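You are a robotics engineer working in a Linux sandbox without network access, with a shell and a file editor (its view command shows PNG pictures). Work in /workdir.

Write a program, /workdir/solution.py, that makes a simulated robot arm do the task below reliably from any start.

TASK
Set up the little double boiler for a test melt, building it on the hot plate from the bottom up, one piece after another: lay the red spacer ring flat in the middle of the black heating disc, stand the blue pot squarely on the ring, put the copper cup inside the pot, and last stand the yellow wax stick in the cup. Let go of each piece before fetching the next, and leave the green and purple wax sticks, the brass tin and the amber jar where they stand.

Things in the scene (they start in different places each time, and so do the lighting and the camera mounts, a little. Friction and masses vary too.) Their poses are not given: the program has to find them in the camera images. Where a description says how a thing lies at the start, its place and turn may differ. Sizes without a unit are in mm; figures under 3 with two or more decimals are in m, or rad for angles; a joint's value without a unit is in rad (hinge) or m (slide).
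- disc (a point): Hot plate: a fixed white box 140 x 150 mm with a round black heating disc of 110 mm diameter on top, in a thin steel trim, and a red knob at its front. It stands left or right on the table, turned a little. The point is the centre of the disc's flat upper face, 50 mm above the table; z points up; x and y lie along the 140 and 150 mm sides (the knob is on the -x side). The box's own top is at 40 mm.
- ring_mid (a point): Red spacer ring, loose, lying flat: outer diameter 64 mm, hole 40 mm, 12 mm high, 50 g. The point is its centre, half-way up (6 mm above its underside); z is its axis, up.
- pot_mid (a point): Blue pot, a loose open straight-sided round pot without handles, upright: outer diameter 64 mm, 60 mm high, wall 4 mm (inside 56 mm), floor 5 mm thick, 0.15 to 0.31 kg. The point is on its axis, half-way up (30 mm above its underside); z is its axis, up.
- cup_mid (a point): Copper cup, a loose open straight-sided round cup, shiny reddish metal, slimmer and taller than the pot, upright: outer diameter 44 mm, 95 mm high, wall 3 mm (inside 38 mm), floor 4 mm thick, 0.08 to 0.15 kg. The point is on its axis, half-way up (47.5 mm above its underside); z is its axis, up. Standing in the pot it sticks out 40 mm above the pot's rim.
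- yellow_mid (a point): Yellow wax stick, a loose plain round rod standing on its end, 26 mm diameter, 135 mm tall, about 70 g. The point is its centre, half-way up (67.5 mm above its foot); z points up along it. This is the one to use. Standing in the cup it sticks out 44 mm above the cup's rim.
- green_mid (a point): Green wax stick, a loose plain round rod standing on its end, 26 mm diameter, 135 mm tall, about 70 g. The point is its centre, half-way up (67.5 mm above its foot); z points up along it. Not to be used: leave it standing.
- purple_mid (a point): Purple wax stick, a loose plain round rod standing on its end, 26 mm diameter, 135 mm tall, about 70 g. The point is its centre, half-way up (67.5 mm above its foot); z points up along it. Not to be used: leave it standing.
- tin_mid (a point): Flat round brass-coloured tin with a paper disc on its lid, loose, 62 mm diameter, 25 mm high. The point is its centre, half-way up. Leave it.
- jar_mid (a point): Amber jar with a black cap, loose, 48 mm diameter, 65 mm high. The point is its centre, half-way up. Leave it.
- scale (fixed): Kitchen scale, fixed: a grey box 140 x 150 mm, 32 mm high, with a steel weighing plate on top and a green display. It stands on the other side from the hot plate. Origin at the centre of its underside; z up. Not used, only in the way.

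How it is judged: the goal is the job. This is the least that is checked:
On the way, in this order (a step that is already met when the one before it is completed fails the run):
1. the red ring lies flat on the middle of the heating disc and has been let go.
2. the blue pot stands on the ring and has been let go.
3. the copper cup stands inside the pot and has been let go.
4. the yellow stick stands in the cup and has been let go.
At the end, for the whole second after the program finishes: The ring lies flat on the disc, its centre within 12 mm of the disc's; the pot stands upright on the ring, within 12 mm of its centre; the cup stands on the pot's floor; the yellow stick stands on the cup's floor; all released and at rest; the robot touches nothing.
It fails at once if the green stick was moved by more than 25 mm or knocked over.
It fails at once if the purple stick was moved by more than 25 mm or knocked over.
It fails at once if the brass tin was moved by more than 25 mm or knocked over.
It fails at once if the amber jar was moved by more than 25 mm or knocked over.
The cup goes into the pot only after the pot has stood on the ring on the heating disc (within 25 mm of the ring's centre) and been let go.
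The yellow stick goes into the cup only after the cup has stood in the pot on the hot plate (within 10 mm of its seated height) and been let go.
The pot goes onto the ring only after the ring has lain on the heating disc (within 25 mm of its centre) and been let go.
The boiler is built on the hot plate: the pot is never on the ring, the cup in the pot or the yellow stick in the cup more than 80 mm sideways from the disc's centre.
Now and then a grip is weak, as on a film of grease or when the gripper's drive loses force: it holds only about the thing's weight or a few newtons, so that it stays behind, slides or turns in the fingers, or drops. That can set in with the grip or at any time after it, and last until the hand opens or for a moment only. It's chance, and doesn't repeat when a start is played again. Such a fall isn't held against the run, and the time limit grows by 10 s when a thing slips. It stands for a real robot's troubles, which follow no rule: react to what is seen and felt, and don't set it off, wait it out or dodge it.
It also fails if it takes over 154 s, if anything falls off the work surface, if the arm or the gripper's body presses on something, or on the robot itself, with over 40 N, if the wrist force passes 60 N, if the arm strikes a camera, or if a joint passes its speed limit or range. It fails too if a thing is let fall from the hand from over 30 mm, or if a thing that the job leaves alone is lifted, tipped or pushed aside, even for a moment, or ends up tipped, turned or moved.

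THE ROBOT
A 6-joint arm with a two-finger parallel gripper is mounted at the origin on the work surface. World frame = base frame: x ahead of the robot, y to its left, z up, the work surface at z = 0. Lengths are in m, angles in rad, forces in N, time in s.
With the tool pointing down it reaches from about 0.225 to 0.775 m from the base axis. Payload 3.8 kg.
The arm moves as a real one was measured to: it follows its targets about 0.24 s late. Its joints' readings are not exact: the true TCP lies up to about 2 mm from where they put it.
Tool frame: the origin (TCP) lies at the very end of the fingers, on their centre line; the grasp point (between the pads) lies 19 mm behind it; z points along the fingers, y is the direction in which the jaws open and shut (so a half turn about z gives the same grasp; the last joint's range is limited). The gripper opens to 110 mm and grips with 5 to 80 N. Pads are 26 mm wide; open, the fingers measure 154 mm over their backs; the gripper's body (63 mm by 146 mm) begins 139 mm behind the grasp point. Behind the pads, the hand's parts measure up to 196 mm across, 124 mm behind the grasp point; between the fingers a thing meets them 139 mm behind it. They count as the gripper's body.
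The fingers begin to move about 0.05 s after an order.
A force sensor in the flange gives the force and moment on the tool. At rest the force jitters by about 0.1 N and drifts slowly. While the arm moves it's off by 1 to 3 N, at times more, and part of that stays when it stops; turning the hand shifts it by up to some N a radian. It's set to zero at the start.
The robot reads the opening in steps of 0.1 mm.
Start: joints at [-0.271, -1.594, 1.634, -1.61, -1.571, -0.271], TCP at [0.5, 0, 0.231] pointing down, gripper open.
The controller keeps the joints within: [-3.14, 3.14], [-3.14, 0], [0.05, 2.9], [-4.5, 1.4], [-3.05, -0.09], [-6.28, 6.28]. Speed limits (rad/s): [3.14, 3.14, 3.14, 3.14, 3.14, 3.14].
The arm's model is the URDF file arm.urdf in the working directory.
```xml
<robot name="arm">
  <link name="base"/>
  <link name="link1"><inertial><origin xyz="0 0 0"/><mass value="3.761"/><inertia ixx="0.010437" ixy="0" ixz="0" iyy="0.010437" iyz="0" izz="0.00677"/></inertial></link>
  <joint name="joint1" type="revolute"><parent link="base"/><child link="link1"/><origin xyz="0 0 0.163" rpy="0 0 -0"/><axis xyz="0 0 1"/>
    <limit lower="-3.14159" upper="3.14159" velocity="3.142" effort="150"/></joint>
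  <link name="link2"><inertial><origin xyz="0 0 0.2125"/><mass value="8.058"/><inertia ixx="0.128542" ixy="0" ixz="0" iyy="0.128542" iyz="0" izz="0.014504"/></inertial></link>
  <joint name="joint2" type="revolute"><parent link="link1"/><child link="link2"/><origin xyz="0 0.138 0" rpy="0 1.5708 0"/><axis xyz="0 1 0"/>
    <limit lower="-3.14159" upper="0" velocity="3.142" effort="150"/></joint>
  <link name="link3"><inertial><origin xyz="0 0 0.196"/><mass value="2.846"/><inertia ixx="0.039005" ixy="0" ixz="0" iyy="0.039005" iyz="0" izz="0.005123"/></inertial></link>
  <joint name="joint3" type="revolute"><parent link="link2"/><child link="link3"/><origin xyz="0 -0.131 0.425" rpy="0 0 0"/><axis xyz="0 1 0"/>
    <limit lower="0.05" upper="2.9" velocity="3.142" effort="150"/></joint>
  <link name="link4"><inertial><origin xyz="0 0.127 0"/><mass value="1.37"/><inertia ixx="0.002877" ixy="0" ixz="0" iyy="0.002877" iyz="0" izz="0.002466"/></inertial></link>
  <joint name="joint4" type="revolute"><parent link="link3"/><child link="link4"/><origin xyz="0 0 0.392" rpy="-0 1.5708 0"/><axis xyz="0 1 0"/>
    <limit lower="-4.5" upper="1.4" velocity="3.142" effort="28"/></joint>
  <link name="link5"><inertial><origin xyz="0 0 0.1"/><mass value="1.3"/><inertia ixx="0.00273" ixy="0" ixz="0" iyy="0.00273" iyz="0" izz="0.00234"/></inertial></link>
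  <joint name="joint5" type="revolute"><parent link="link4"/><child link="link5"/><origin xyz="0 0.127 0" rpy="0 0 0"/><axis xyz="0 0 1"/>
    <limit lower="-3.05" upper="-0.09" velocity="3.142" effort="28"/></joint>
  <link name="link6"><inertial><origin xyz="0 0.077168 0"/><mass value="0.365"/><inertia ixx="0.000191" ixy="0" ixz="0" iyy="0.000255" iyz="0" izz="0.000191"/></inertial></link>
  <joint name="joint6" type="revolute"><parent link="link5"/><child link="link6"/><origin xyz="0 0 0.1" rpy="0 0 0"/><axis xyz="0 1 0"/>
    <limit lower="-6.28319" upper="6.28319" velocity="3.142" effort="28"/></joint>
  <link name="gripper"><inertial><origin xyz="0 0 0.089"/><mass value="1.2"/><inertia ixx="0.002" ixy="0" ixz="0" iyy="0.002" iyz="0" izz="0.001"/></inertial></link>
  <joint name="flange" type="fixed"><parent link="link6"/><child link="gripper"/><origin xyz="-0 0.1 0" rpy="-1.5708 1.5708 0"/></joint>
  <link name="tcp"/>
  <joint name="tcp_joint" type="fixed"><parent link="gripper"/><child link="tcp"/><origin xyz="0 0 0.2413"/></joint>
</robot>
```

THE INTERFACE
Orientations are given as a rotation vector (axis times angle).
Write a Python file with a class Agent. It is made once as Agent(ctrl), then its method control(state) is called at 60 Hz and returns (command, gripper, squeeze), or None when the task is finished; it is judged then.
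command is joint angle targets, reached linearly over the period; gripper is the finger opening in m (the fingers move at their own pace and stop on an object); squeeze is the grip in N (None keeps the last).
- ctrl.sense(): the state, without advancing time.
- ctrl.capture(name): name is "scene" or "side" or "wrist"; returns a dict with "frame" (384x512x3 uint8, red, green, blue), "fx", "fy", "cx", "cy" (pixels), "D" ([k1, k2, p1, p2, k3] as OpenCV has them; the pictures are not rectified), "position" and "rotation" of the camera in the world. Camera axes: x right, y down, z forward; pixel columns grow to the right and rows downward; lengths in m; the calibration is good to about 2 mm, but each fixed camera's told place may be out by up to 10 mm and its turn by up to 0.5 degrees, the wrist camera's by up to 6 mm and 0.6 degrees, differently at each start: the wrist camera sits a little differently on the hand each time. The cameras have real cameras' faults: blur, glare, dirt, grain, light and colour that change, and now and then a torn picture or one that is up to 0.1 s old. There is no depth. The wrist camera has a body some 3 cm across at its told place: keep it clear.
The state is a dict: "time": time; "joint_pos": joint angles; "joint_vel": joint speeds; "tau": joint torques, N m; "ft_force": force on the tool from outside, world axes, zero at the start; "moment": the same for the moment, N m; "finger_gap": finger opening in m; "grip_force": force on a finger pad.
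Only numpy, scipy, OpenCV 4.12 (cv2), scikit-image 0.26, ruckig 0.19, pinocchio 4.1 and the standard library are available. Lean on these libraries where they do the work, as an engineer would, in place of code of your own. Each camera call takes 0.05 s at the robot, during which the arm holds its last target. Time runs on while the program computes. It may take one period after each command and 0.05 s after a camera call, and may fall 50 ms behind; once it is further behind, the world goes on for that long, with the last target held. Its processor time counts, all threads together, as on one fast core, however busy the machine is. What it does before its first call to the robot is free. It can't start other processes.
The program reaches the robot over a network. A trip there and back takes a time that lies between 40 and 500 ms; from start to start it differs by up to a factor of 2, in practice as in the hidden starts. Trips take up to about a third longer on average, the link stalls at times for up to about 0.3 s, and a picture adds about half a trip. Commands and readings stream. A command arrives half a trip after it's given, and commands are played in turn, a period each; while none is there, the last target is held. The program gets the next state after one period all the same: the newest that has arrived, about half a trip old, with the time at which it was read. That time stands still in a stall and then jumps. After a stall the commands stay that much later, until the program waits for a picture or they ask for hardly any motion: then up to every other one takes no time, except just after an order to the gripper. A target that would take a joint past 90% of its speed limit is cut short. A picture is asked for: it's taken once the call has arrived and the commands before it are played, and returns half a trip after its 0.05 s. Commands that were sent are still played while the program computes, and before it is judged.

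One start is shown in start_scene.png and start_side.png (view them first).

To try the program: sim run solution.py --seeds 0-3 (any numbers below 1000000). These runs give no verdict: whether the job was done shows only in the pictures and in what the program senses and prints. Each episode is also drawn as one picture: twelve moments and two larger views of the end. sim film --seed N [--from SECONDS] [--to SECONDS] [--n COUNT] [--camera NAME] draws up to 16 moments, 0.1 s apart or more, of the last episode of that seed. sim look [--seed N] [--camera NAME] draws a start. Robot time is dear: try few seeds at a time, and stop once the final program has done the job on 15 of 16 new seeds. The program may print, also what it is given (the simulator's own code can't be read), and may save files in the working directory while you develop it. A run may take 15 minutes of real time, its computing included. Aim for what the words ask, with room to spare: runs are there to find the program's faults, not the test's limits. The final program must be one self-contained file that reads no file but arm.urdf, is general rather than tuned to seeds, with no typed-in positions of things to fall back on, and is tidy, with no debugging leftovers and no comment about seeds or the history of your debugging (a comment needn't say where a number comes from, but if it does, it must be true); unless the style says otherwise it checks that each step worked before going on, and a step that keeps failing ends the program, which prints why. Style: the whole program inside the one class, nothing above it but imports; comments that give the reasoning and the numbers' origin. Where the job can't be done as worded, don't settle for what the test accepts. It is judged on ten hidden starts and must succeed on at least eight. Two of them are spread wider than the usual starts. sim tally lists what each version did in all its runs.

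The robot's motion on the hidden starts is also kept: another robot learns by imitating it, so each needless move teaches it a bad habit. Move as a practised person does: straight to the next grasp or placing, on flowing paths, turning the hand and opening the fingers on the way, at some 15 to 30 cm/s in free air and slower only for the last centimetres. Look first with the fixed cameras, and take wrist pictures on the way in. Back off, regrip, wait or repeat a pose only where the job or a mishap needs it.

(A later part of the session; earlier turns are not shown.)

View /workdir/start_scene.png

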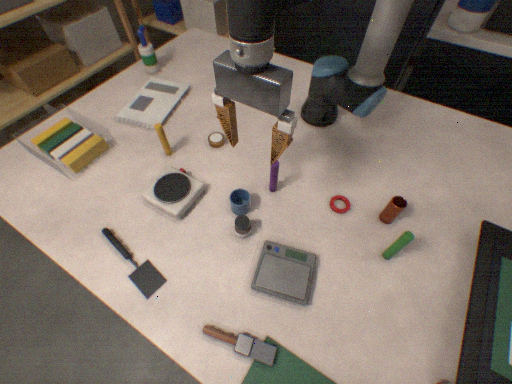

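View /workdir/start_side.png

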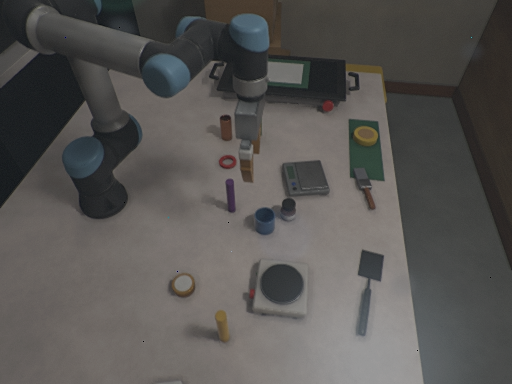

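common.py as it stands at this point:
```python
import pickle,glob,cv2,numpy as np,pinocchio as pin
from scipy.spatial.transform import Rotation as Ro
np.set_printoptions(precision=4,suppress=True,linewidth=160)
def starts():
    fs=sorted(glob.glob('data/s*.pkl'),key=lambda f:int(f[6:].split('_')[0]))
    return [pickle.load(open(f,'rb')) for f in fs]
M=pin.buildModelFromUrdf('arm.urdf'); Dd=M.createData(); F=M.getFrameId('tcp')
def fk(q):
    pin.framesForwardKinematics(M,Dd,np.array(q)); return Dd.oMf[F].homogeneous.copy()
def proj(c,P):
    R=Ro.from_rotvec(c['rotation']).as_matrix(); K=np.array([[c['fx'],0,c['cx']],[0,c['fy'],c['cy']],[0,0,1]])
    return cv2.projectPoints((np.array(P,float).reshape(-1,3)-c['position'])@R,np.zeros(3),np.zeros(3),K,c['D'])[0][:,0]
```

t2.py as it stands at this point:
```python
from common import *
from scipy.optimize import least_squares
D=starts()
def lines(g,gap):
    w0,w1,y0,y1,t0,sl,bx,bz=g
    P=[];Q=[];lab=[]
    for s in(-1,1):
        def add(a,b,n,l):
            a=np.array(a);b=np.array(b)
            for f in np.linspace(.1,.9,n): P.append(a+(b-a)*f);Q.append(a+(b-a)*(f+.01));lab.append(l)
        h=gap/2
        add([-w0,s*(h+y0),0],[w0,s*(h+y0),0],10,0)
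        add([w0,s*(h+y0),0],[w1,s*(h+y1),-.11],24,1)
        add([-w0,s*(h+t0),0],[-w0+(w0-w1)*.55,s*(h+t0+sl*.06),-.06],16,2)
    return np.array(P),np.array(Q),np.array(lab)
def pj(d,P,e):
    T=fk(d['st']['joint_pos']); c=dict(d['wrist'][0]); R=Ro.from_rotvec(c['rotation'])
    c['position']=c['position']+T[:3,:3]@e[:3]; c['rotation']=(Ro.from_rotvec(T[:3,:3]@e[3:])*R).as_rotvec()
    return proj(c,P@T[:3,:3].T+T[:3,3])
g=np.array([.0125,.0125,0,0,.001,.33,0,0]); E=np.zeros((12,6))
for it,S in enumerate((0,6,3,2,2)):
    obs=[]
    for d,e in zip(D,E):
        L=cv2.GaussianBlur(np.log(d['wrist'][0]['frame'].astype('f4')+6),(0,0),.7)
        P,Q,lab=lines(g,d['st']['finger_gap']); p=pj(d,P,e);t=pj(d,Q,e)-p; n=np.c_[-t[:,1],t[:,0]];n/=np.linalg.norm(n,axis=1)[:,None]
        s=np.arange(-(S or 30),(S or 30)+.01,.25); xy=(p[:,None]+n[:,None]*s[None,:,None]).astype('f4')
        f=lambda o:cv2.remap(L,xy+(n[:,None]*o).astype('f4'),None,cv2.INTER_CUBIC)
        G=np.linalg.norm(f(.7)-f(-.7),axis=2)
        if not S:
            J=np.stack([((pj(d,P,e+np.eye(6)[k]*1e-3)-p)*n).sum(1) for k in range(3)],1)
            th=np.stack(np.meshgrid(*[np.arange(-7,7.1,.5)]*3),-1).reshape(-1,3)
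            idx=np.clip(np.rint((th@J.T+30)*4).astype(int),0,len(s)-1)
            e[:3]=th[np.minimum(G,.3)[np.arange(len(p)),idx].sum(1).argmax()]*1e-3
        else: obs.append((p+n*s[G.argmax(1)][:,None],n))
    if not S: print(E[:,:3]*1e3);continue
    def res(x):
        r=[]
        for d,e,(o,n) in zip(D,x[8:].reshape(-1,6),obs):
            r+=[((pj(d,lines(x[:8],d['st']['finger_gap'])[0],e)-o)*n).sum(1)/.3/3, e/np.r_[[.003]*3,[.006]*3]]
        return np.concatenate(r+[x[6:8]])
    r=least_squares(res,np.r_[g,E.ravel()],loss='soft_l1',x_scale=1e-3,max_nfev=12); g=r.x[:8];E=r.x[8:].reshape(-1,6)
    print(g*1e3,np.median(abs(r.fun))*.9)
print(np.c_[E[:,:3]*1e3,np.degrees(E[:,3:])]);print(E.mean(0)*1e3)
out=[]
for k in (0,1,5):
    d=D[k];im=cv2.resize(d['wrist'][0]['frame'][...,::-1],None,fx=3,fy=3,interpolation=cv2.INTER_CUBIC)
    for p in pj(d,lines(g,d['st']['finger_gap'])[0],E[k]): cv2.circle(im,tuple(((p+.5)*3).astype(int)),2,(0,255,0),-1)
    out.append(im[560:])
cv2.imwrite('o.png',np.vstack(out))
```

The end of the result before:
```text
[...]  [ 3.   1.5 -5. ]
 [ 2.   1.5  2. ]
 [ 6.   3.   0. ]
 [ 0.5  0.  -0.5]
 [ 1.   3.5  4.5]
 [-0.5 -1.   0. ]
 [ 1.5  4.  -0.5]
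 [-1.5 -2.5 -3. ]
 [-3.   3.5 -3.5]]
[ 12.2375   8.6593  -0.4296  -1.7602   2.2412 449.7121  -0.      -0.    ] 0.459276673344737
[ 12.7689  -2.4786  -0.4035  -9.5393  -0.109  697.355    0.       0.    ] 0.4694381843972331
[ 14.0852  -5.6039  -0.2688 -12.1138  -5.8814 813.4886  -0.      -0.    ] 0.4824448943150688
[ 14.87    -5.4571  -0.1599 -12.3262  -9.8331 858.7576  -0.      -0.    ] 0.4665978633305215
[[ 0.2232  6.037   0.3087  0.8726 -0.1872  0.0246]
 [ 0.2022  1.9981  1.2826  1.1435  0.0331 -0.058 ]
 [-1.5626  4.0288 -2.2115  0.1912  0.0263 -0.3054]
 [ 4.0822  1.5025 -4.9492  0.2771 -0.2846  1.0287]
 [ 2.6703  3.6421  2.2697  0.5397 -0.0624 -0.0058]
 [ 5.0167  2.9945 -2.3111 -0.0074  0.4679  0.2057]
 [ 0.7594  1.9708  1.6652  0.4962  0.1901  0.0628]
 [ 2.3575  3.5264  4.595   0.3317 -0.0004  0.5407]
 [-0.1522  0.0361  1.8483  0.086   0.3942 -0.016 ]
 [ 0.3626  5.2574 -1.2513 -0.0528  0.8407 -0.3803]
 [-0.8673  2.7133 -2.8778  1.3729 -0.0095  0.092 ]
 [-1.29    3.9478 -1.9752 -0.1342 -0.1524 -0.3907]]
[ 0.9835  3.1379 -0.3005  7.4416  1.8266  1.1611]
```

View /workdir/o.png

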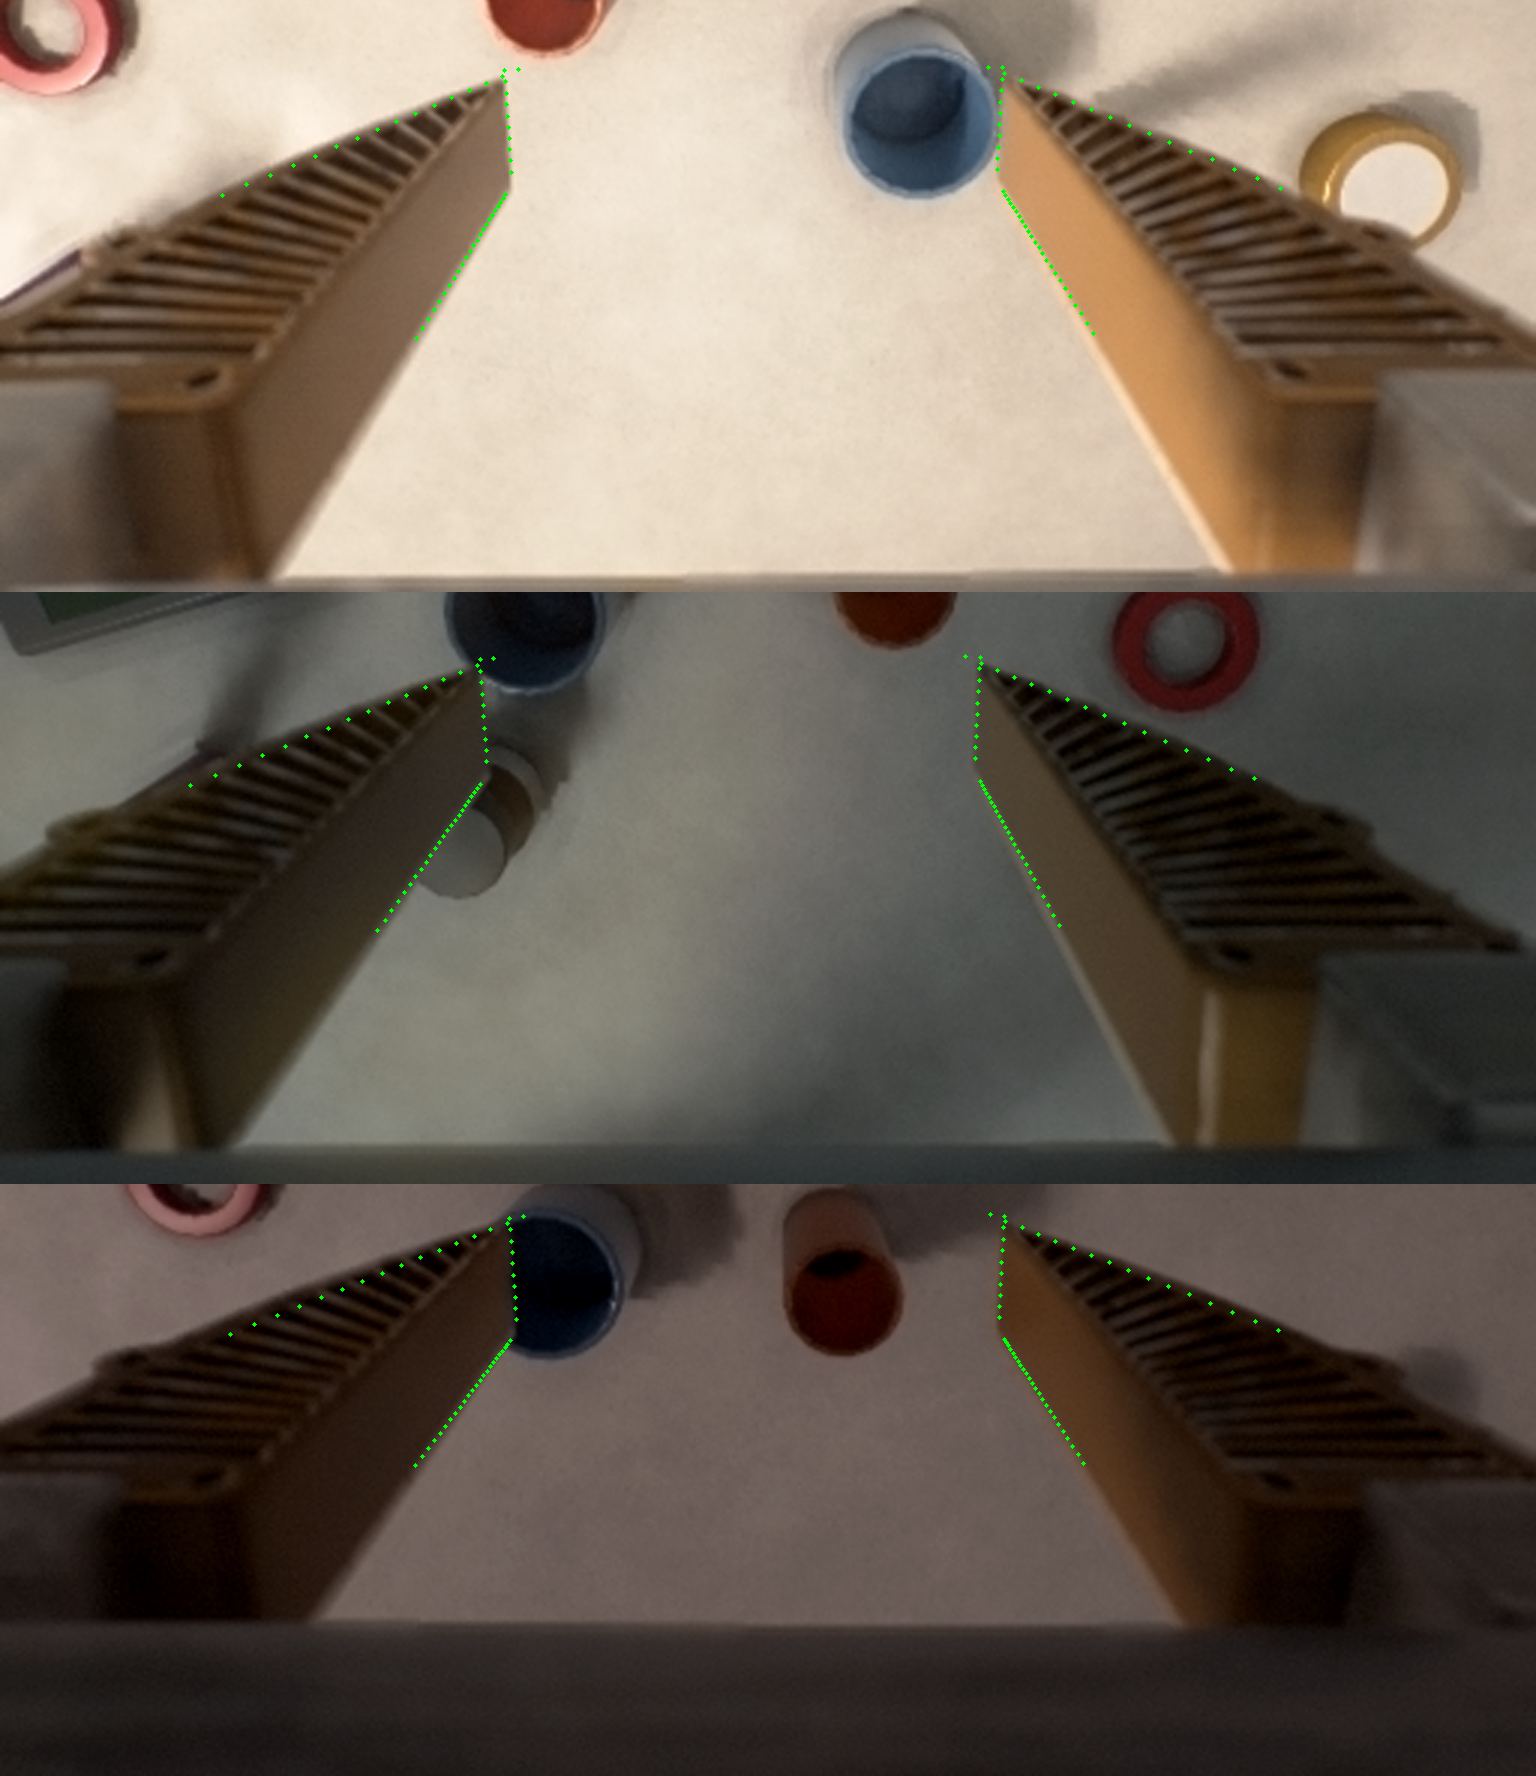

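```bash
cd /workdir; python - <<'E'
s=open('t2.py').read()
s=s.replace("w0,w1,y0,y1,t0,sl,bx,bz=g","w0,y0,t0,sl,bx=g[:5];w1=w0;y1=y0;t0=y0+.001;bx-=.025")
s=s.replace("    return np.array(P)","    add([bx,-.02,-.158],[bx,.01,-.158],10,3)\n    return np.array(P)")
s=s.replace("g=np.array([.0125,.0125,0,0,.001,.33,0,0])","g=np.array([.0125,0,0,.4,0.002,0,0,0])")
s=s.replace("np.log(d['wrist'][0]['frame'].astype('f4')+6)","d['wrist'][0]['frame'].astype('f4')/d['wrist'][0]['frame'].mean().astype('f4')")
s=s.replace("x[6:8]","x[[2,5,6,7]]").replace("(0,6,3,2,2)","(0,6,5,3,2,2)").replace("np.minimum(G,.3)[","(np.minimum(G,.15)*(lab<3)[:,None])[")
s=s.replace("s=np.arange(-(S or 30),(S or 30)+.01,.25); xy=(p[:,None]+n[:,None]*s[None,:,None])","s=np.arange(-(S or 30),(S or 30)+.01,.25); n0=n; k=np.where((lab==3)&(it==1),3,1)[:,None]; xy=(p[:,None]+(k*n)[:,None]*s[None,:,None])")
s=s.replace("p+n*s[G.argmax(1)][:,None],n)","p+k*n*s[G.argmax(1)][:,None],n*((lab<3)|(p[:,1]<378))[:,None])").replace("for k in range(3)],1)","for k in range(3)],1)").replace("max_nfev=12","max_nfev=25").replace("cv2.INTER_CUBIC)\n        G","cv2.INTER_CUBIC,borderMode=cv2.BORDER_REPLICATE)\n        G")
open('t2.py','w').write(s)
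E
python t2.py
```

View /workdir/o.png

```text
[[-2.   3.   1. ]
 [-1.  -2.5  0.5]
 [-3.   2.5 -2.5]
 [ 2.   1.5 -6.5]
 [ 2.   1.5  4.5]
 [ 6.   3.  -1.5]
 [-0.5 -0.5  0. ]
 [ 0.   2.5  1.5]
 [-0.5 -0.5 -3. ]
 [ 1.   4.  -0.5]
 [-2.  -2.5 -2.5]
 [-3.5  3.5 -4. ]]
[ 12.6002  -0.4534   0.     477.347    2.8476   0.       0.       0.    ] 0.3481724927681976
[ 12.6287  -0.4553  -0.     478.853    2.96    -0.       0.       0.    ] 0.36132821322643893
[ 12.6128  -0.392    0.     480.6262   2.9093  -0.      -0.      -0.    ] 0.31644448665350344
[ 12.6143  -0.3673  -0.     481.5108   2.8137  -0.       0.       0.    ] 0.32684307143234476
[ 12.6047  -0.3737   0.     480.8601   2.8062   0.       0.       0.    ] 0.31282192327097497
[[-1.8229  6.695   2.1622  0.9565 -0.1517 -0.0889]
 [-1.0176  0.2972  1.0004  0.6696 -0.149  -0.1627]
 [-4.0888  2.987  -0.9259 -0.0326  0.2057 -0.2497]
 [ 3.9228 -2.1471 -4.1714 -0.6167 -0.5634  0.9197]
 [ 2.2397  1.7843  3.0206  0.3255 -0.3893  0.6344]
 [ 5.4845  4.692  -2.1747  0.2899 -0.0495 -0.3104]
 [ 0.591  -1.646   0.313  -0.094  -0.2773  0.7932]
 [ 2.1982  3.649   5.4181  0.2415 -0.4396  0.1845]
 [-0.2759 -3.0279  1.3893 -0.6679 -0.1374 -0.0308]
 [-0.5544  4.8366  1.9589  0.0452  0.5703 -0.0512]
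 [-1.6663 -0.1921 -2.6867  0.6624 -0.2652  0.194 ]
 [-3.6424  0.8329 -2.1066 -0.7111 -0.0335  0.1212]]
[ 0.114   1.5634  0.2664  1.5535 -2.4433  2.8409]
```

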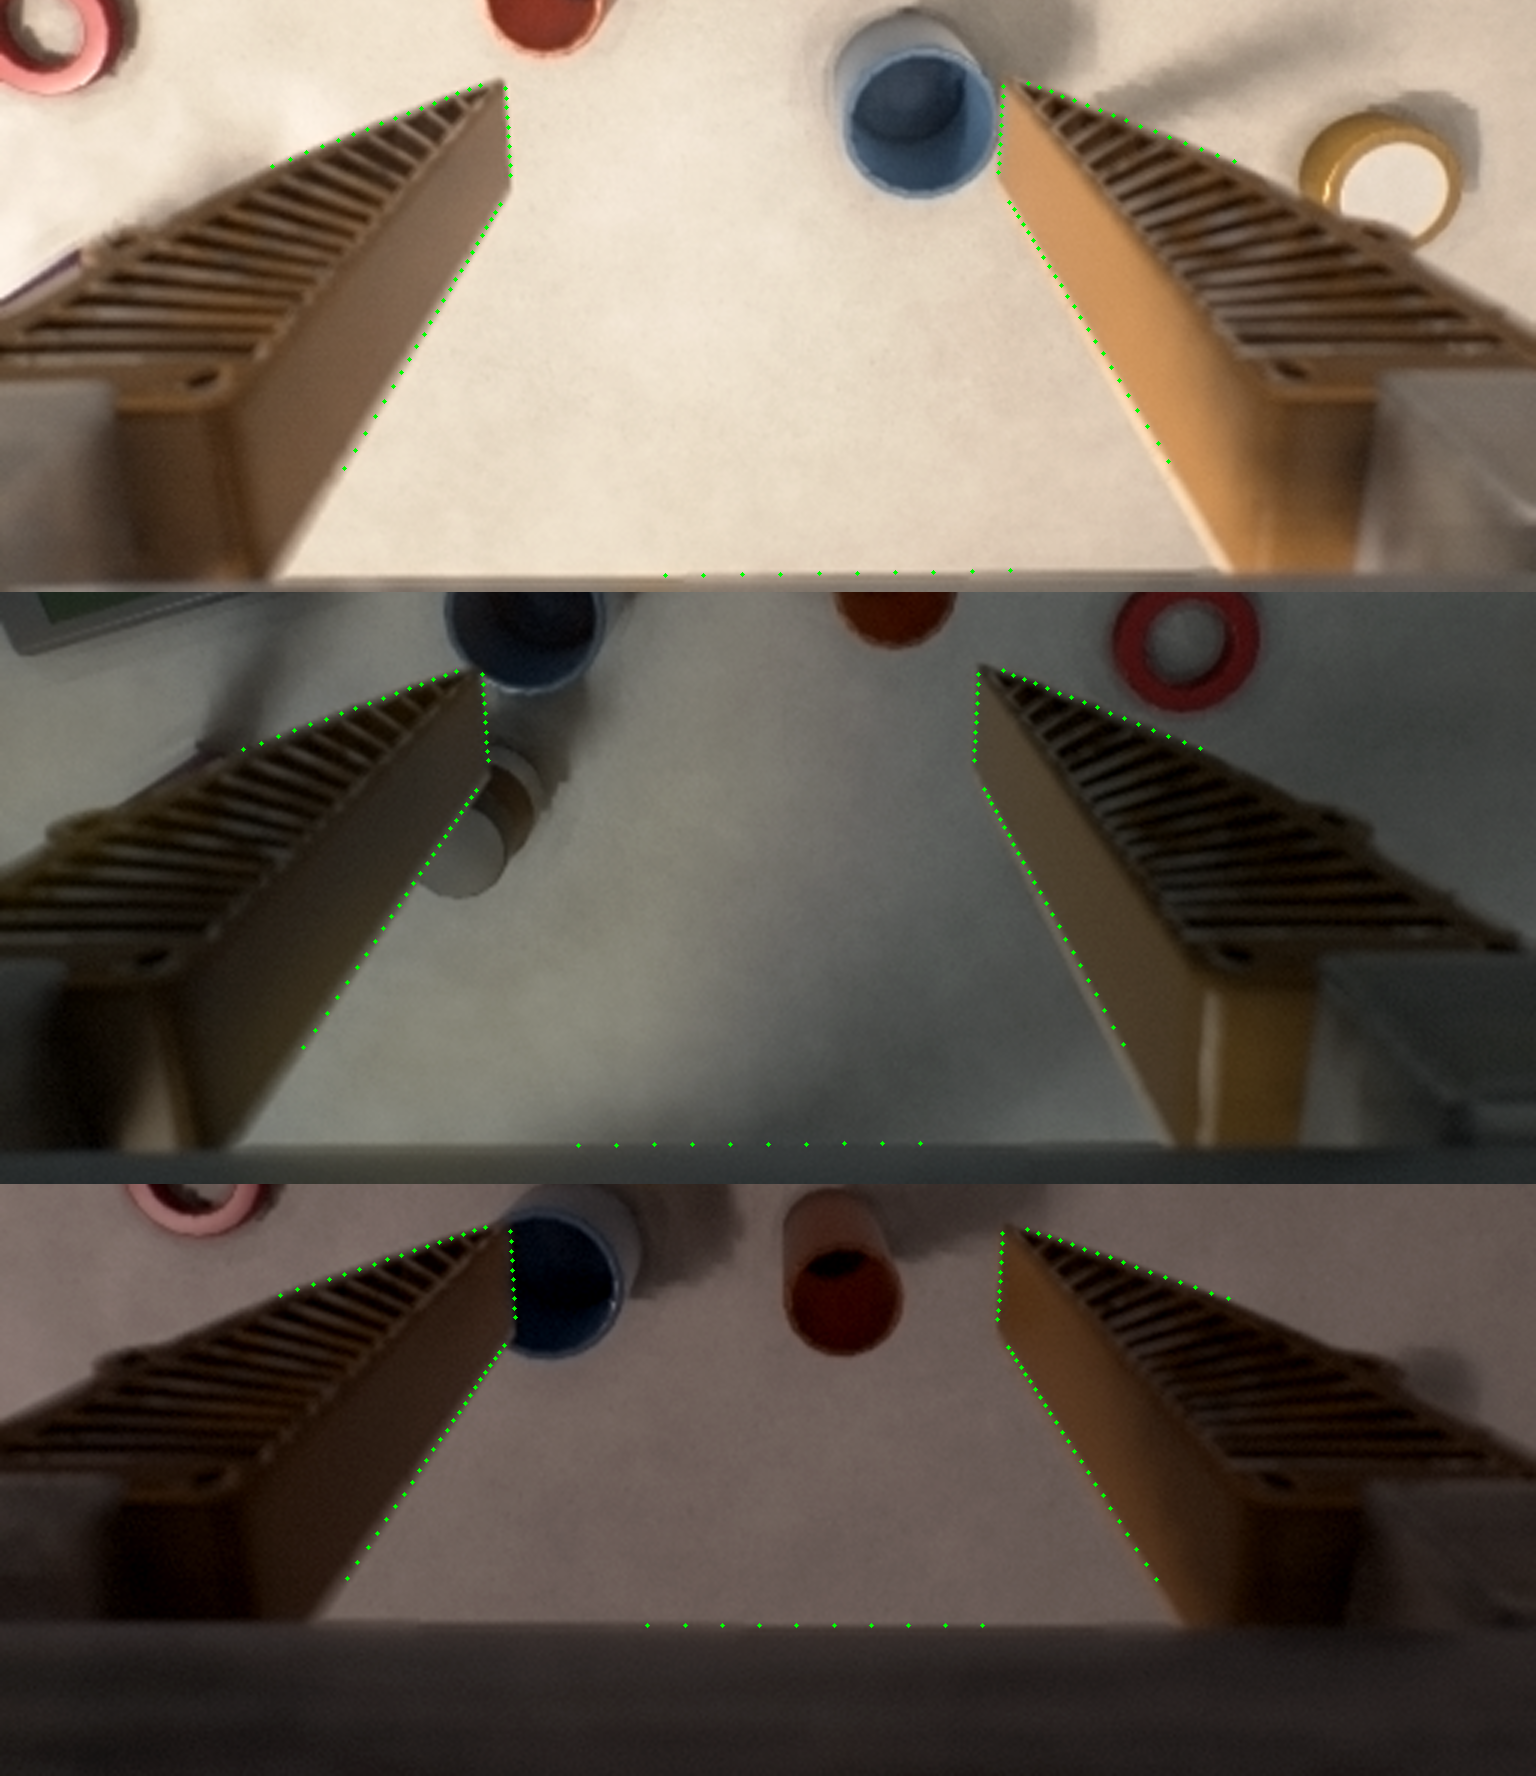

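```bash
cd /workdir; cat > vis.py <<'E'
import itertools
from types import SimpleNamespace

import cv2
import numpy as np
import pinocchio as pin
from ruckig import InputParameter, Ruckig, Trajectory
from scipy import ndimage
from scipy.spatial.transform import Rotation


class Agent:
    # Radius and height from the task; hue (degrees) and strength of the colour, against the table's,
    # as measured in sample pictures. Things without a hue are found by their darkness.
    THINGS = {
        "ring": (0.032, 0.012, 28, 0.50),
        "pot": (0.032, 0.060, 235, 0.25),
        "cup": (0.022, 0.095, 45, 0.50),
        "yellow": (0.013, 0.135, 78, 0.50),
        "green": (0.013, 0.135, 143, 0.30),
        "purple": (0.013, 0.135, 315, 0.30),
        "tin": (0.031, 0.025, 76, 0.40),
        "disc": (0.055, 0.050, None, 1.0),
        "scale": (0.072, 0.032, None, 0.5),
        "jar": (0.024, 0.065, None, 0.9),
    }
    UP = np.array([0.0, 0.0, 1.0])
    CELL = 0.005

    def __init__(self, ctrl):
        self.ctrl = ctrl
        self.model = pin.buildModelFromUrdf("arm.urdf")
        self.data = self.model.createData()
        self.tcp = self.model.getFrameId("tcp")
        self.mount = np.zeros(6)
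        self.grid = np.stack(np.meshgrid(np.arange(0.1, 0.8, self.CELL), np.arange(-0.56, 0.56, self.CELL), indexing="ij"), -1)

    def fk(self, q):
        pin.framesForwardKinematics(self.model, self.data, np.asarray(q))
        return self.data.oMf[self.tcp].copy()

    # ------------------------------------------------------------------ pictures

    def picture(self, name):
        shot = self.ctrl.capture(name)
        self.state = self.ctrl.sense()
        return self.prepare(name, shot, self.state)

    def prepare(self, name, shot, state):
        pic = SimpleNamespace(name=name, maps={}, D=shot["D"], f=np.array([shot["fx"], shot["fy"]]),
                              c=np.array([shot["cx"], shot["cy"]]))
        pic.told = pin.SE3(pin.exp3(np.array(shot["rotation"])), np.array(shot["position"]))
        pic.hand = self.fk(state["joint_pos"])
        pic.pose = pic.told
        if name == "wrist":
            if not hasattr(self, "eye"):
                self.eye = pic.hand.actInv(pic.told)
            pic.hand = pic.told * self.eye.inverse()
            pic.pose = pic.hand * self.mounted(self.mount)
        pic.gap = state["finger_gap"]
        pic.free = self.unhidden(pic, state["joint_pos"])
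        pic.rgb = cv2.GaussianBlur(shot["frame"].astype(np.float32), (0, 0), 0.7)
        log = cv2.log(pic.rgb + 4)
        small = cv2.resize(log, None, fx=1 / 8, fy=1 / 8, interpolation=cv2.INTER_AREA)
        table = pic.free[4::8, 4::8].astype(np.float32)
        if name != "wrist":
            corners = self.project(pic, np.array([[0.15, -0.5, 0], [0.75, -0.5, 0], [0.75, 0.5, 0], [0.15, 0.5, 0]]))
            table *= cv2.fillConvexPoly(np.zeros_like(table), np.int32(corners / 8), 1)
        lit = small[table > 0]
        level = lit.sum(1)
        plain = np.median(lit[level >= np.quantile(level, 0.4)], axis=0)
        ground = plain
        opponent = np.float32([[1 / 3, 1 / 3, 1 / 3], [0.707, -0.707, 0], [0.408, 0.408, -0.816]])
        for blur in (10, 6, 4):
            off = (small - ground) @ opponent.T
            weight = (table * np.exp(-((off / np.float32([0.3, 0.1, 0.1])) ** 2).sum(2)))[..., None]
            total = cv2.GaussianBlur(np.dstack([small * weight, weight]), (0, 0), blur)
            ground = (total[..., :3] + 1e-3 * plain) / (total[..., 3:] + 1e-3)
        pic.light, pic.u, pic.v = cv2.split(cv2.transform(log - cv2.resize(ground, log.shape[1::-1]), opponent))
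        return pic

    def mounted(self, mount):
        return pin.SE3(pin.exp3(mount[3:]) @ self.eye.rotation, self.eye.translation + mount[:3])

    @staticmethod
    def project(pic, points, pose=None):
        pose = pose or pic.pose
        local = (points - pose.translation) @ pose.rotation
        xy = local[..., :2] / np.maximum(local[..., 2:], 0.01)
        r2 = np.minimum(xy[..., :1] ** 2 + xy[..., 1:] ** 2, 2)
        return xy * (1 + r2 * (pic.D[0] + r2 * pic.D[1])) * pic.f + pic.c

    @staticmethod
    def sample(image, pixels, how=cv2.INTER_LINEAR):
        return cv2.remap(image, pixels.astype(np.float32), None, how)

    def unhidden(self, pic, q):
        pad = 0.0015 if pic.name == "wrist" else 0.010
        parts = []
        for side in (-1, 1):
            parts.append([(x, side * (pic.gap / 2 + y), z) for x in (-0.013 - pad, 0.013 + pad) for y, z in
                          ((-pad, pad), (0.002 + pad, pad), (0.043 + pad, -0.08), (0.043 + pad, -0.158), (-pad, -0.158))])
        parts.append(list(itertools.product((-0.023 - 2 * pad, 0.04), (-0.08, 0.08), (-0.158, -0.16 if pic.name == "wrist" else -0.25))))
        parts = [np.array(part) @ pic.hand.rotation.T + pic.hand.translation for part in parts]
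        if pic.name != "wrist":
            self.fk(q)
            joints = self.data.oMi
            chain = [np.zeros(3), joints[1].translation, joints[2].translation, joints[2].act(np.array([0, 0, 0.425])),
                     *(joints[i].translation for i in range(3, 7)), pic.hand.act(np.array([0, 0, -0.22]))]
            ball = np.array([v for v in itertools.product((-1, 0, 1), repeat=3) if any(v)])
            ball = 0.07 * ball / np.linalg.norm(ball, axis=1, keepdims=True)
            parts += [np.vstack([a + ball, b + ball]) for a, b in itertools.pairwise(chain)]
        free = np.ones((384, 512), np.uint8)
        for part in parts:
            cv2.fillConvexPoly(free, cv2.convexHull(np.int32(self.project(pic, part).round())), 0)
        return free

    def likeness(self, pic, name):
        if name not in pic.maps:
            _, _, hue, strength = self.THINGS[name]
            if hue is None:
                value = -pic.light - 1.5 * np.maximum(cv2.magnitude(pic.u, pic.v) - 0.15, 0)
            else:
                c, s = np.float32(np.cos(np.radians(hue))), np.float32(np.sin(np.radians(hue)))
                value = pic.u * c + pic.v * s - 2 * np.abs(pic.v * c - pic.u * s)
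            pic.maps[name] = np.clip(value / np.float32(strength), 0, 1)
        return pic.maps[name]

    # ------------------------------------------------------------------ finding things

    def template(self, name):
        r, h = self.THINGS[name][:2]
        turn = np.linspace(0, 2 * np.pi, 12, endpoint=False) + np.pi / 12

        def circle(radius, z):
            return np.c_[radius * np.cos(turn), radius * np.sin(turn), np.broadcast_to(z, 12)]

        def outline(radius, z):
            sides = [(s * radius, 0, f * z) for s in (-1, 1) for f in (-0.6, -0.2, 0.2, 0.6)]
            return np.vstack([circle(radius, np.where(np.sin(turn) > 0, -z, z)), sides])

        if name == "ring":
            return circle(0.026, 0.003), np.vstack([outline(r + 0.008, h / 2)[:12], circle(0.008, 0)])
        if name == "tin":
            return outline(0.027, h / 2)[:12], np.vstack([outline(r + 0.008, h / 2)[:12], circle(0.012, h / 2)])
        if name == "disc":
            return np.vstack([circle(0.048, h / 2), circle(0.025, h / 2)[::3]]), circle(0.065, h / 2 - 0.005)
        if name == "jar":
            return np.vstack([circle(0.017, h / 2), circle(0.006, h / 2)[::3]]), circle(0.034, h / 2 - 0.004)
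        if name == "scale":
            edge = np.array([(a, b) for a in np.linspace(-0.8, 0.8, 5) for b in (-1, 1)])
            square = np.c_[np.vstack([edge, edge[:, ::-1]]), np.zeros(20)]
            return square * (0.064, 0.069, 0) + (0, 0, 0.01), square * (0.088, 0.093, 0)
        return outline(r - 0.006, h / 2 - 0.004), outline(r + 0.008, h / 2 + 0.003)

    def match(self, pic, name, centres, axis=UP, yaw=0.0):
        like = self.likeness(pic, name)
        if name == "scale":
            frames = np.broadcast_to(pin.exp3(self.UP * yaw).T, (len(centres), 3, 3))
        else:
            view = pic.pose.translation - centres
            axes = axis * np.where(view @ axis < 0, -1, 1)[:, None]
            side = np.cross(view, axes)
            side /= np.linalg.norm(side, axis=1, keepdims=True) + 1e-9
            frames = np.stack([side, np.cross(axes, side), axes], 1)
        means, seen = [], []
        for points in self.template(name):
            pixels = self.project(pic, centres[:, None] + points @ frames)
            free = self.sample(pic.free, pixels, cv2.INTER_NEAREST)
            seen.append(free.mean(1))
            means.append((self.sample(like, pixels) * free).sum(1) / np.maximum(free.sum(1), 1))
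        return (means[0] - means[1]) * np.minimum(*seen), np.minimum(*seen)

    def search(self, pics, name, allowed, z=None, axis=UP, yaw=0.0):
        r, h = self.THINGS[name][:2]
        centres = np.c_[self.grid[allowed], np.full(allowed.sum(), h / 2 if z is None else z)]
        total, weight, maps = np.zeros(allowed.shape), np.full(allowed.shape, 0.5), []
        for pic in pics:
            pixels = self.project(pic, centres)[None]
            reach = int(r * pic.f[0] / np.linalg.norm(centres.mean(0) - pic.pose.translation)) * 2 + 1
            near = self.sample(cv2.blur(self.likeness(pic, name) * pic.free, (reach, reach)), pixels)[0] > 0.08
            score, seen = np.zeros(len(centres)), self.sample(cv2.blur(pic.free * np.float32(1), (reach, reach)), pixels)[0]
            if near.any():
                score[near], seen[near] = self.match(pic, name, centres[near], axis, yaw)
            maps.append(np.zeros(allowed.shape))
            maps[-1][allowed] = score
            total += 0.7 * ndimage.maximum_filter(maps[-1], 5) + 0.3 * maps[-1]
            weight[allowed] += ndimage.maximum_filter1d(seen, 3)
        total = total / weight * allowed
        i, j = np.unravel_index(total.argmax(), total.shape)
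        window = np.s_[max(i - 4, 0):i + 5, max(j - 4, 0):j + 5]
        views = {}
        for pic, score in zip(pics, maps):
            best = score[window].max()
            if best > 0.25:
                share = np.maximum(score[window] - 0.8 * best, 0)[..., None]
                views[pic.name] = (self.grid[window] * share).sum((0, 1)) / share.sum(), best
        return SimpleNamespace(score=total[i, j], xy=self.grid[i, j], views=views, axis=axis, yaw=yaw, total=total)
E
cat > t3.py <<'E'
from common import *
import time,sys,vis
cv2.setNumThreads(1)
D=starts(); outs={'scene':[],'side':[],'wrist':[]}
for k,d in enumerate(D):
    A=vis.Agent(None); t=time.process_time()
    pics=[A.prepare(n,d[n][0],d['st']) for n in outs]; t1=time.process_time()
    rr=np.linalg.norm(A.grid,axis=2); al=(rr>.22)&(rr<.78)&(abs(A.grid[...,1])<.52)
    ims=[d[n][0]['frame'][...,::-1].copy() for n in outs]; s=''
    for n in A.THINGS:
        if n=='scale': f=max((A.search(pics[:2],n,al,yaw=y) for y in np.radians(np.arange(-45,45,15))),key=lambda f:f.score)
        else: f=A.search(pics,n,al)
        far=np.linalg.norm(A.grid-f.xy,axis=2)
        al=al&(far>A.THINGS[n][0]+.03)
        s+=f'{n} {f.score:.2f}/{f.total[far>.06].max():.2f}({len(f.views)}) '
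        for p,im in zip(pics,ims):
            q=A.project(p,np.r_[f.xy,A.THINGS[n][1]/2]).astype(int); cv2.putText(im,n[:2],tuple(q),0,.4,(0,255,255),1);cv2.circle(im,tuple(q),1,(255,255,255),-1)
            if p.name in f.views:
                hs=''
        if k<0: print(n,f.xy,f.views)
    print(k,s,'%.3f %.3f'%(t1-t,time.process_time()-t1))
    for n,im,p in zip(outs,ims,pics): im[p.free==0]//=2; outs[n].append(im)
for n,ims in outs.items(): cv2.imwrite(f'm_{n}.png',np.vstack([np.hstack(ims[i:i+3]) for i in range(0,12,3)]))
E
python t3.py
```

View /workdir/m_scene.png

```text
0 ring 0.61/0.13(2) pot 0.55/0.07(3) cup 0.64/0.08(3) yellow 0.68/0.12(3) green 0.33/0.07(1) purple 0.33/0.10(2) tin 0.49/0.13(3) disc 0.79/0.21(3) scale 0.62/0.25(2) jar 0.61/0.20(2)  0.322 1.581
1 ring 0.76/0.14(3) pot 0.47/0.08(3) cup 0.63/0.10(3) yellow 0.64/0.11(3) green 0.15/0.05(0) purple 0.37/0.11(1) tin 0.36/0.09(2) disc 0.74/0.23(3) scale 0.51/0.22(2) jar 0.58/0.20(3)  0.022 0.985
2 ring 0.63/0.09(2) pot 0.26/0.12(1) cup 0.48/0.13(2) yellow 0.60/0.19(2) green 0.35/0.13(2) purple 0.09/0.00(0) tin 0.43/0.12(2) disc 0.46/0.24(3) scale 0.58/0.33(2) jar 0.50/0.26(3)  0.021 0.885
3 ring 0.76/0.14(3) pot 0.16/0.05(1) cup 0.50/0.13(1) yellow 0.61/0.19(2) green 0.48/0.10(3) purple 0.24/0.08(1) tin 0.43/0.09(2) disc 0.74/0.18(3) scale 0.70/0.26(2) jar 0.52/0.23(2)  0.019 0.946
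4 ring 0.68/0.16(2) pot 0.36/0.08(2) cup 0.66/0.12(3) yellow 0.68/0.13(2) green 0.20/0.09(1) purple 0.63/0.20(2) tin 0.42/0.12(3) disc 0.80/0.19(3) scale 0.52/0.27(2) jar 0.60/0.25(3)  0.020 0.833
5 ring 0.60/0.11(2) pot 0.47/0.09(3) cup 0.58/0.08(3) yellow 0.65/0.16(3) green 0.38/0.14(2) purple 0.33/0.17(1) tin 0.55/0.08(3) disc 0.71/0.25(3) scale 0.69/0.30(2) jar 0.51/0.28(2)  0.021 0.854
6 ring 0.73/0.18(2) pot 0.49/0.13(2) cup 0.47/0.18(1) yellow 0.68/0.19(2) green 0.49/0.10(3) purple 0.56/0.13(2) tin 0.39/0.10(3) disc 0.76/0.23(3) scale 0.70/0.25(2) jar 0.68/0.24(3)  0.020 0.810
7 ring 0.69/0.10(3) pot 0.59/0.10(3) cup 0.41/0.09(2) yellow 0.63/0.22(3) green 0.32/0.08(3) purple 0.07/0.04(0) tin 0.33/0.14(2) disc 0.72/0.21(3) scale 0.66/0.24(2) jar 0.61/0.25(2)  0.019 1.038
8 ring 0.70/0.11(3) pot 0.42/0.12(1) cup 0.51/0.16(2) yellow 0.62/0.23(1) green 0.39/0.09(2) purple 0.57/0.12(2) tin 0.30/0.16(2) disc 0.73/0.19(3) scale 0.57/0.28(2) jar 0.49/0.29(2)  0.020 1.082
9 ring 0.65/0.07(3) pot 0.23/0.06(2) cup 0.45/0.13(2) yellow 0.61/0.19(2) green 0.30/0.08(2) purple 0.60/0.11(3) tin 0.19/0.08(1) disc 0.70/0.22(3) scale 0.61/0.30(2) jar 0.53/0.26(2)  0.021 0.811
10 ring 0.60/0.13(3) pot 0.28/0.07(2) cup 0.46/0.14(2) yellow 0.54/0.11(2) green 0.10/0.05(0) purple 0.60/0.07(3) tin 0.31/0.08(2) disc 0.74/0.22(3) scale 0.59/0.24(2) jar 0.43/0.27(2)  0.020 0.970
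11 ring 0.49/0.11(1) pot 0.45/0.05(2) cup 0.59/0.18(2) yellow 0.61/0.13(3) green 0.46/0.09(3) purple 0.37/0.17(2) tin 0.38/0.11(1) disc 0.70/0.21(3) scale 0.56/0.27(2) jar 0.39/0.25(1)  0.020 1.128
```

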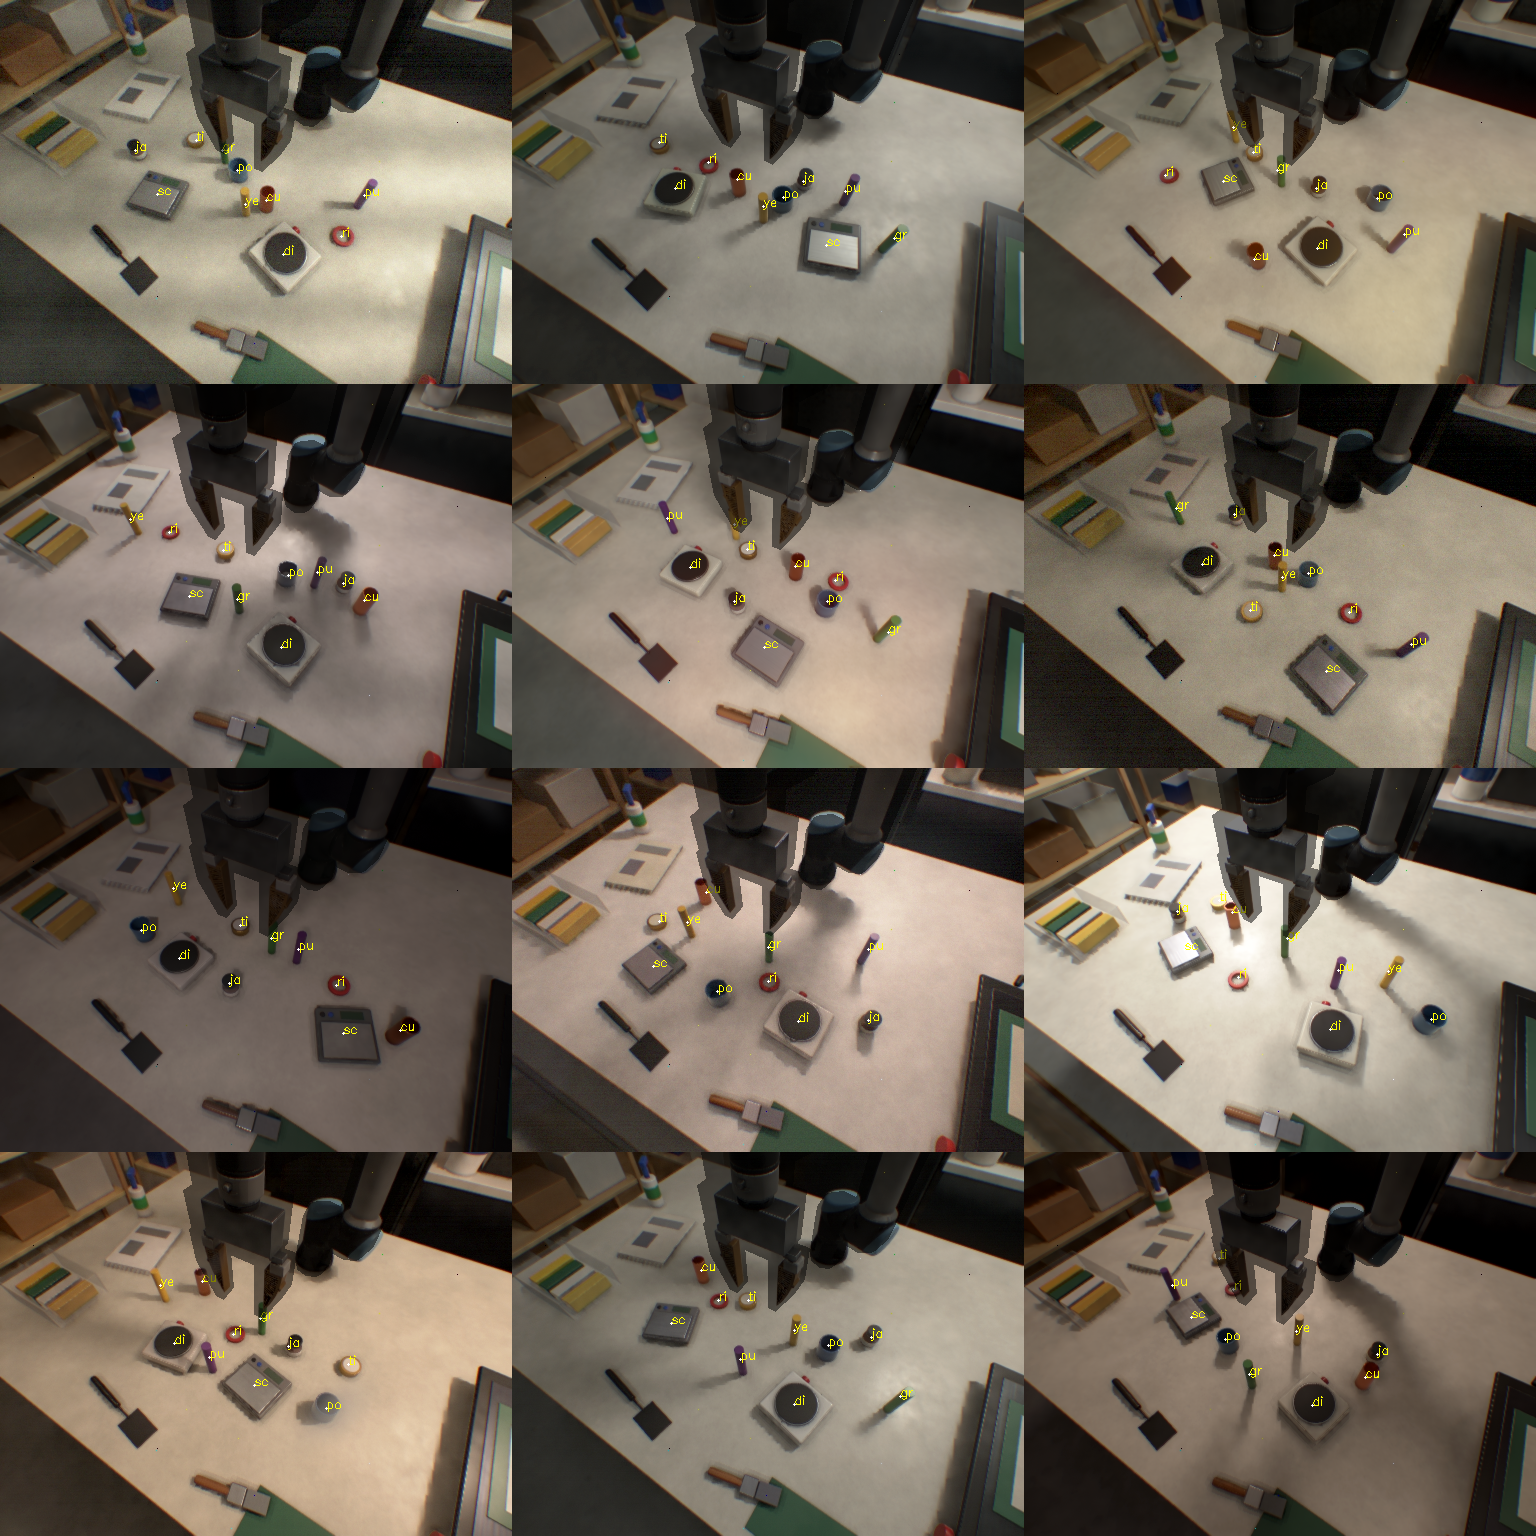

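```bash
cd /workdir; cat > t4.py <<'E'
from common import *
import vis,itertools
D=starts(); S={}
for k,d in enumerate(D):
    A=vis.Agent(None)
    pics=[A.prepare(n,d[n][0],d['st']) for n in ('scene','side','wrist')]
    rr=np.linalg.norm(A.grid,axis=2); al=(rr>.22)&(rr<.78)&(abs(A.grid[...,1])<.52); P={}
    for n in A.THINGS:
        if n=='scale': f=max((A.search(pics[:2],n,al,yaw=y) for y in np.radians(np.arange(-45,45,15))),key=lambda f:f.score)
        else: f=A.search(pics,n,al)
        al=al&(np.linalg.norm(A.grid-f.xy,axis=2)>A.THINGS[n][0]+.03); P[n]=f.xy
        for p in pics:
            if n=='scale':continue
            xy=f.views.get(p.name,(f.xy,))[0]; c=np.r_[xy,A.THINGS[n][1]/2]
            v=p.pose.translation-c; s=np.cross(v,A.UP);s/=np.linalg.norm(s)
            px=A.project(p,c+A.template(n)[0]@np.array([s,np.cross(A.UP,s),A.UP]))[None]
            if A.sample(p.free,px,0).mean()>.9:
                l,u,v=[np.median(A.sample(m,px)) for m in (p.light,p.u,p.v)]; S.setdefault(n,[]).append((l,np.degrees(np.arctan2(v,u))%360,np.hypot(u,v)))
    g=sorted((round(float(np.linalg.norm(P[a]-P[b])-A.THINGS[a][0]-A.THINGS[b][0])*1e3),a,b) for a,b in itertools.combinations(P,2))
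    X=np.array(list(P.values())); r=np.linalg.norm(X,axis=1)
    print(k,g[:3],'disc',P['disc'],'r',r.min().round(2),r.max().round(2),'x',X[:,0].min().round(2),X[:,0].max().round(2),'y',X[:,1].min().round(2),X[:,1].max().round(2))
for n,v in S.items(): print(n,len(v),np.quantile(v,[0,.1,.5,.9,1],axis=0).T.round(2).tolist())
E
python t4.py
```

```text
0 [(28, 'pot', 'green'), (33, 'cup', 'yellow'), (80, 'ring', 'purple')] disc [0.61  0.195] r 0.44 0.69 x 0.34 0.64 y -0.41 0.32
1 [(29, 'pot', 'jar'), (31, 'pot', 'yellow'), (54, 'ring', 'disc')] disc [ 0.6   -0.215] r 0.42 0.64 x 0.41 0.6 y -0.39 0.4
2 [(52, 'tin', 'scale'), (54, 'yellow', 'tin'), (90, 'green', 'jar')] disc [0.6 0.2] r 0.42 0.72 x 0.37 0.72 y -0.35 0.39
3 [(35, 'cup', 'jar'), (39, 'pot', 'purple'), (52, 'purple', 'jar')] disc [0.63 0.21] r 0.43 0.66 x 0.36 0.63 y -0.45 0.37
4 [(32, 'ring', 'pot'), (34, 'yellow', 'tin'), (61, 'scale', 'jar')] disc [ 0.59  -0.215] r 0.43 0.71 x 0.4 0.7 y -0.38 0.39
5 [(45, 'pot', 'yellow'), (61, 'cup', 'yellow'), (66, 'pot', 'cup')] disc [ 0.59 -0.22] r 0.45 0.72 x 0.37 0.67 y -0.42 0.42
6 [(38, 'cup', 'scale'), (41, 'ring', 'scale'), (59, 'green', 'purple')] disc [ 0.595 -0.19 ] r 0.4 0.68 x 0.39 0.6 y -0.36 0.44
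7 [(40, 'ring', 'green'), (67, 'ring', 'disc'), (80, 'tin', 'scale')] disc [0.615 0.205] r 0.44 0.72 x 0.33 0.67 y -0.37 0.37
8 [(72, 'cup', 'tin'), (78, 'scale', 'jar'), (93, 'purple', 'disc')] disc [0.605 0.23 ] r 0.41 0.65 x 0.32 0.61 y -0.43 0.46
9 [(43, 'ring', 'green'), (56, 'purple', 'scale'), (61, 'scale', 'jar')] disc [ 0.615 -0.185] r 0.42 0.64 x 0.37 0.62 y -0.35 0.3
10 [(40, 'ring', 'tin'), (64, 'pot', 'yellow'), (69, 'ring', 'cup')] disc [0.635 0.2  ] r 0.41 0.67 x 0.33 0.64 y -0.31 0.43
11 [(34, 'purple', 'scale'), (54, 'cup', 'jar'), (62, 'pot', 'scale')] disc [0.59  0.205] r 0.43 0.63 x 0.24 0.62 y -0.41 0.3
ring 24 [[-1.4, -0.98, -0.81, -0.49, -0.28], [24.06, 25.2, 28.59, 31.07, 39.65], [0.17, 0.33, 0.67, 0.84, 1.02]]
pot 20 [[-1.14, -0.99, -0.74, -0.52, -0.42], [233.97, 238.18, 242.86, 261.33, 280.68], [0.03, 0.07, 0.22, 0.49, 0.57]]
cup 20 [[-1.57, -1.18, -0.84, -0.75, -0.31], [42.73, 46.51, 49.75, 56.65, 59.0], [0.23, 0.37, 0.51, 0.68, 1.15]]
yellow 23 [[-0.79, -0.7, -0.49, -0.33, -0.24], [70.17, 72.74, 74.79, 77.16, 77.43], [0.38, 0.43, 0.48, 0.6, 0.65]]
green 22 [[-1.0, -0.98, -0.73, -0.56, -0.41], [92.95, 119.08, 141.46, 153.47, 184.13], [0.07, 0.1, 0.21, 0.33, 0.35]]
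purple 22 [[-1.16, -1.1, -0.75, -0.55, -0.45], [291.81, 311.29, 317.07, 333.61, 358.59], [0.14, 0.16, 0.25, 0.43, 0.47]]
tin 22 [[-0.59, -0.51, -0.33, -0.2, -0.0], [55.03, 62.76, 68.78, 73.79, 77.41], [0.14, 0.17, 0.28, 0.37, 0.51]]
disc 36 [[-2.51, -1.51, -1.19, -0.92, -0.46], [8.49, 35.23, 245.25, 331.79, 347.23], [0.0, 0.01, 0.03, 0.12, 0.34]]
jar 23 [[-1.49, -1.47, -1.08, -0.82, -0.62], [9.17, 28.04, 58.84, 305.55, 336.78], [0.01, 0.01, 0.05, 0.29, 0.43]]
```

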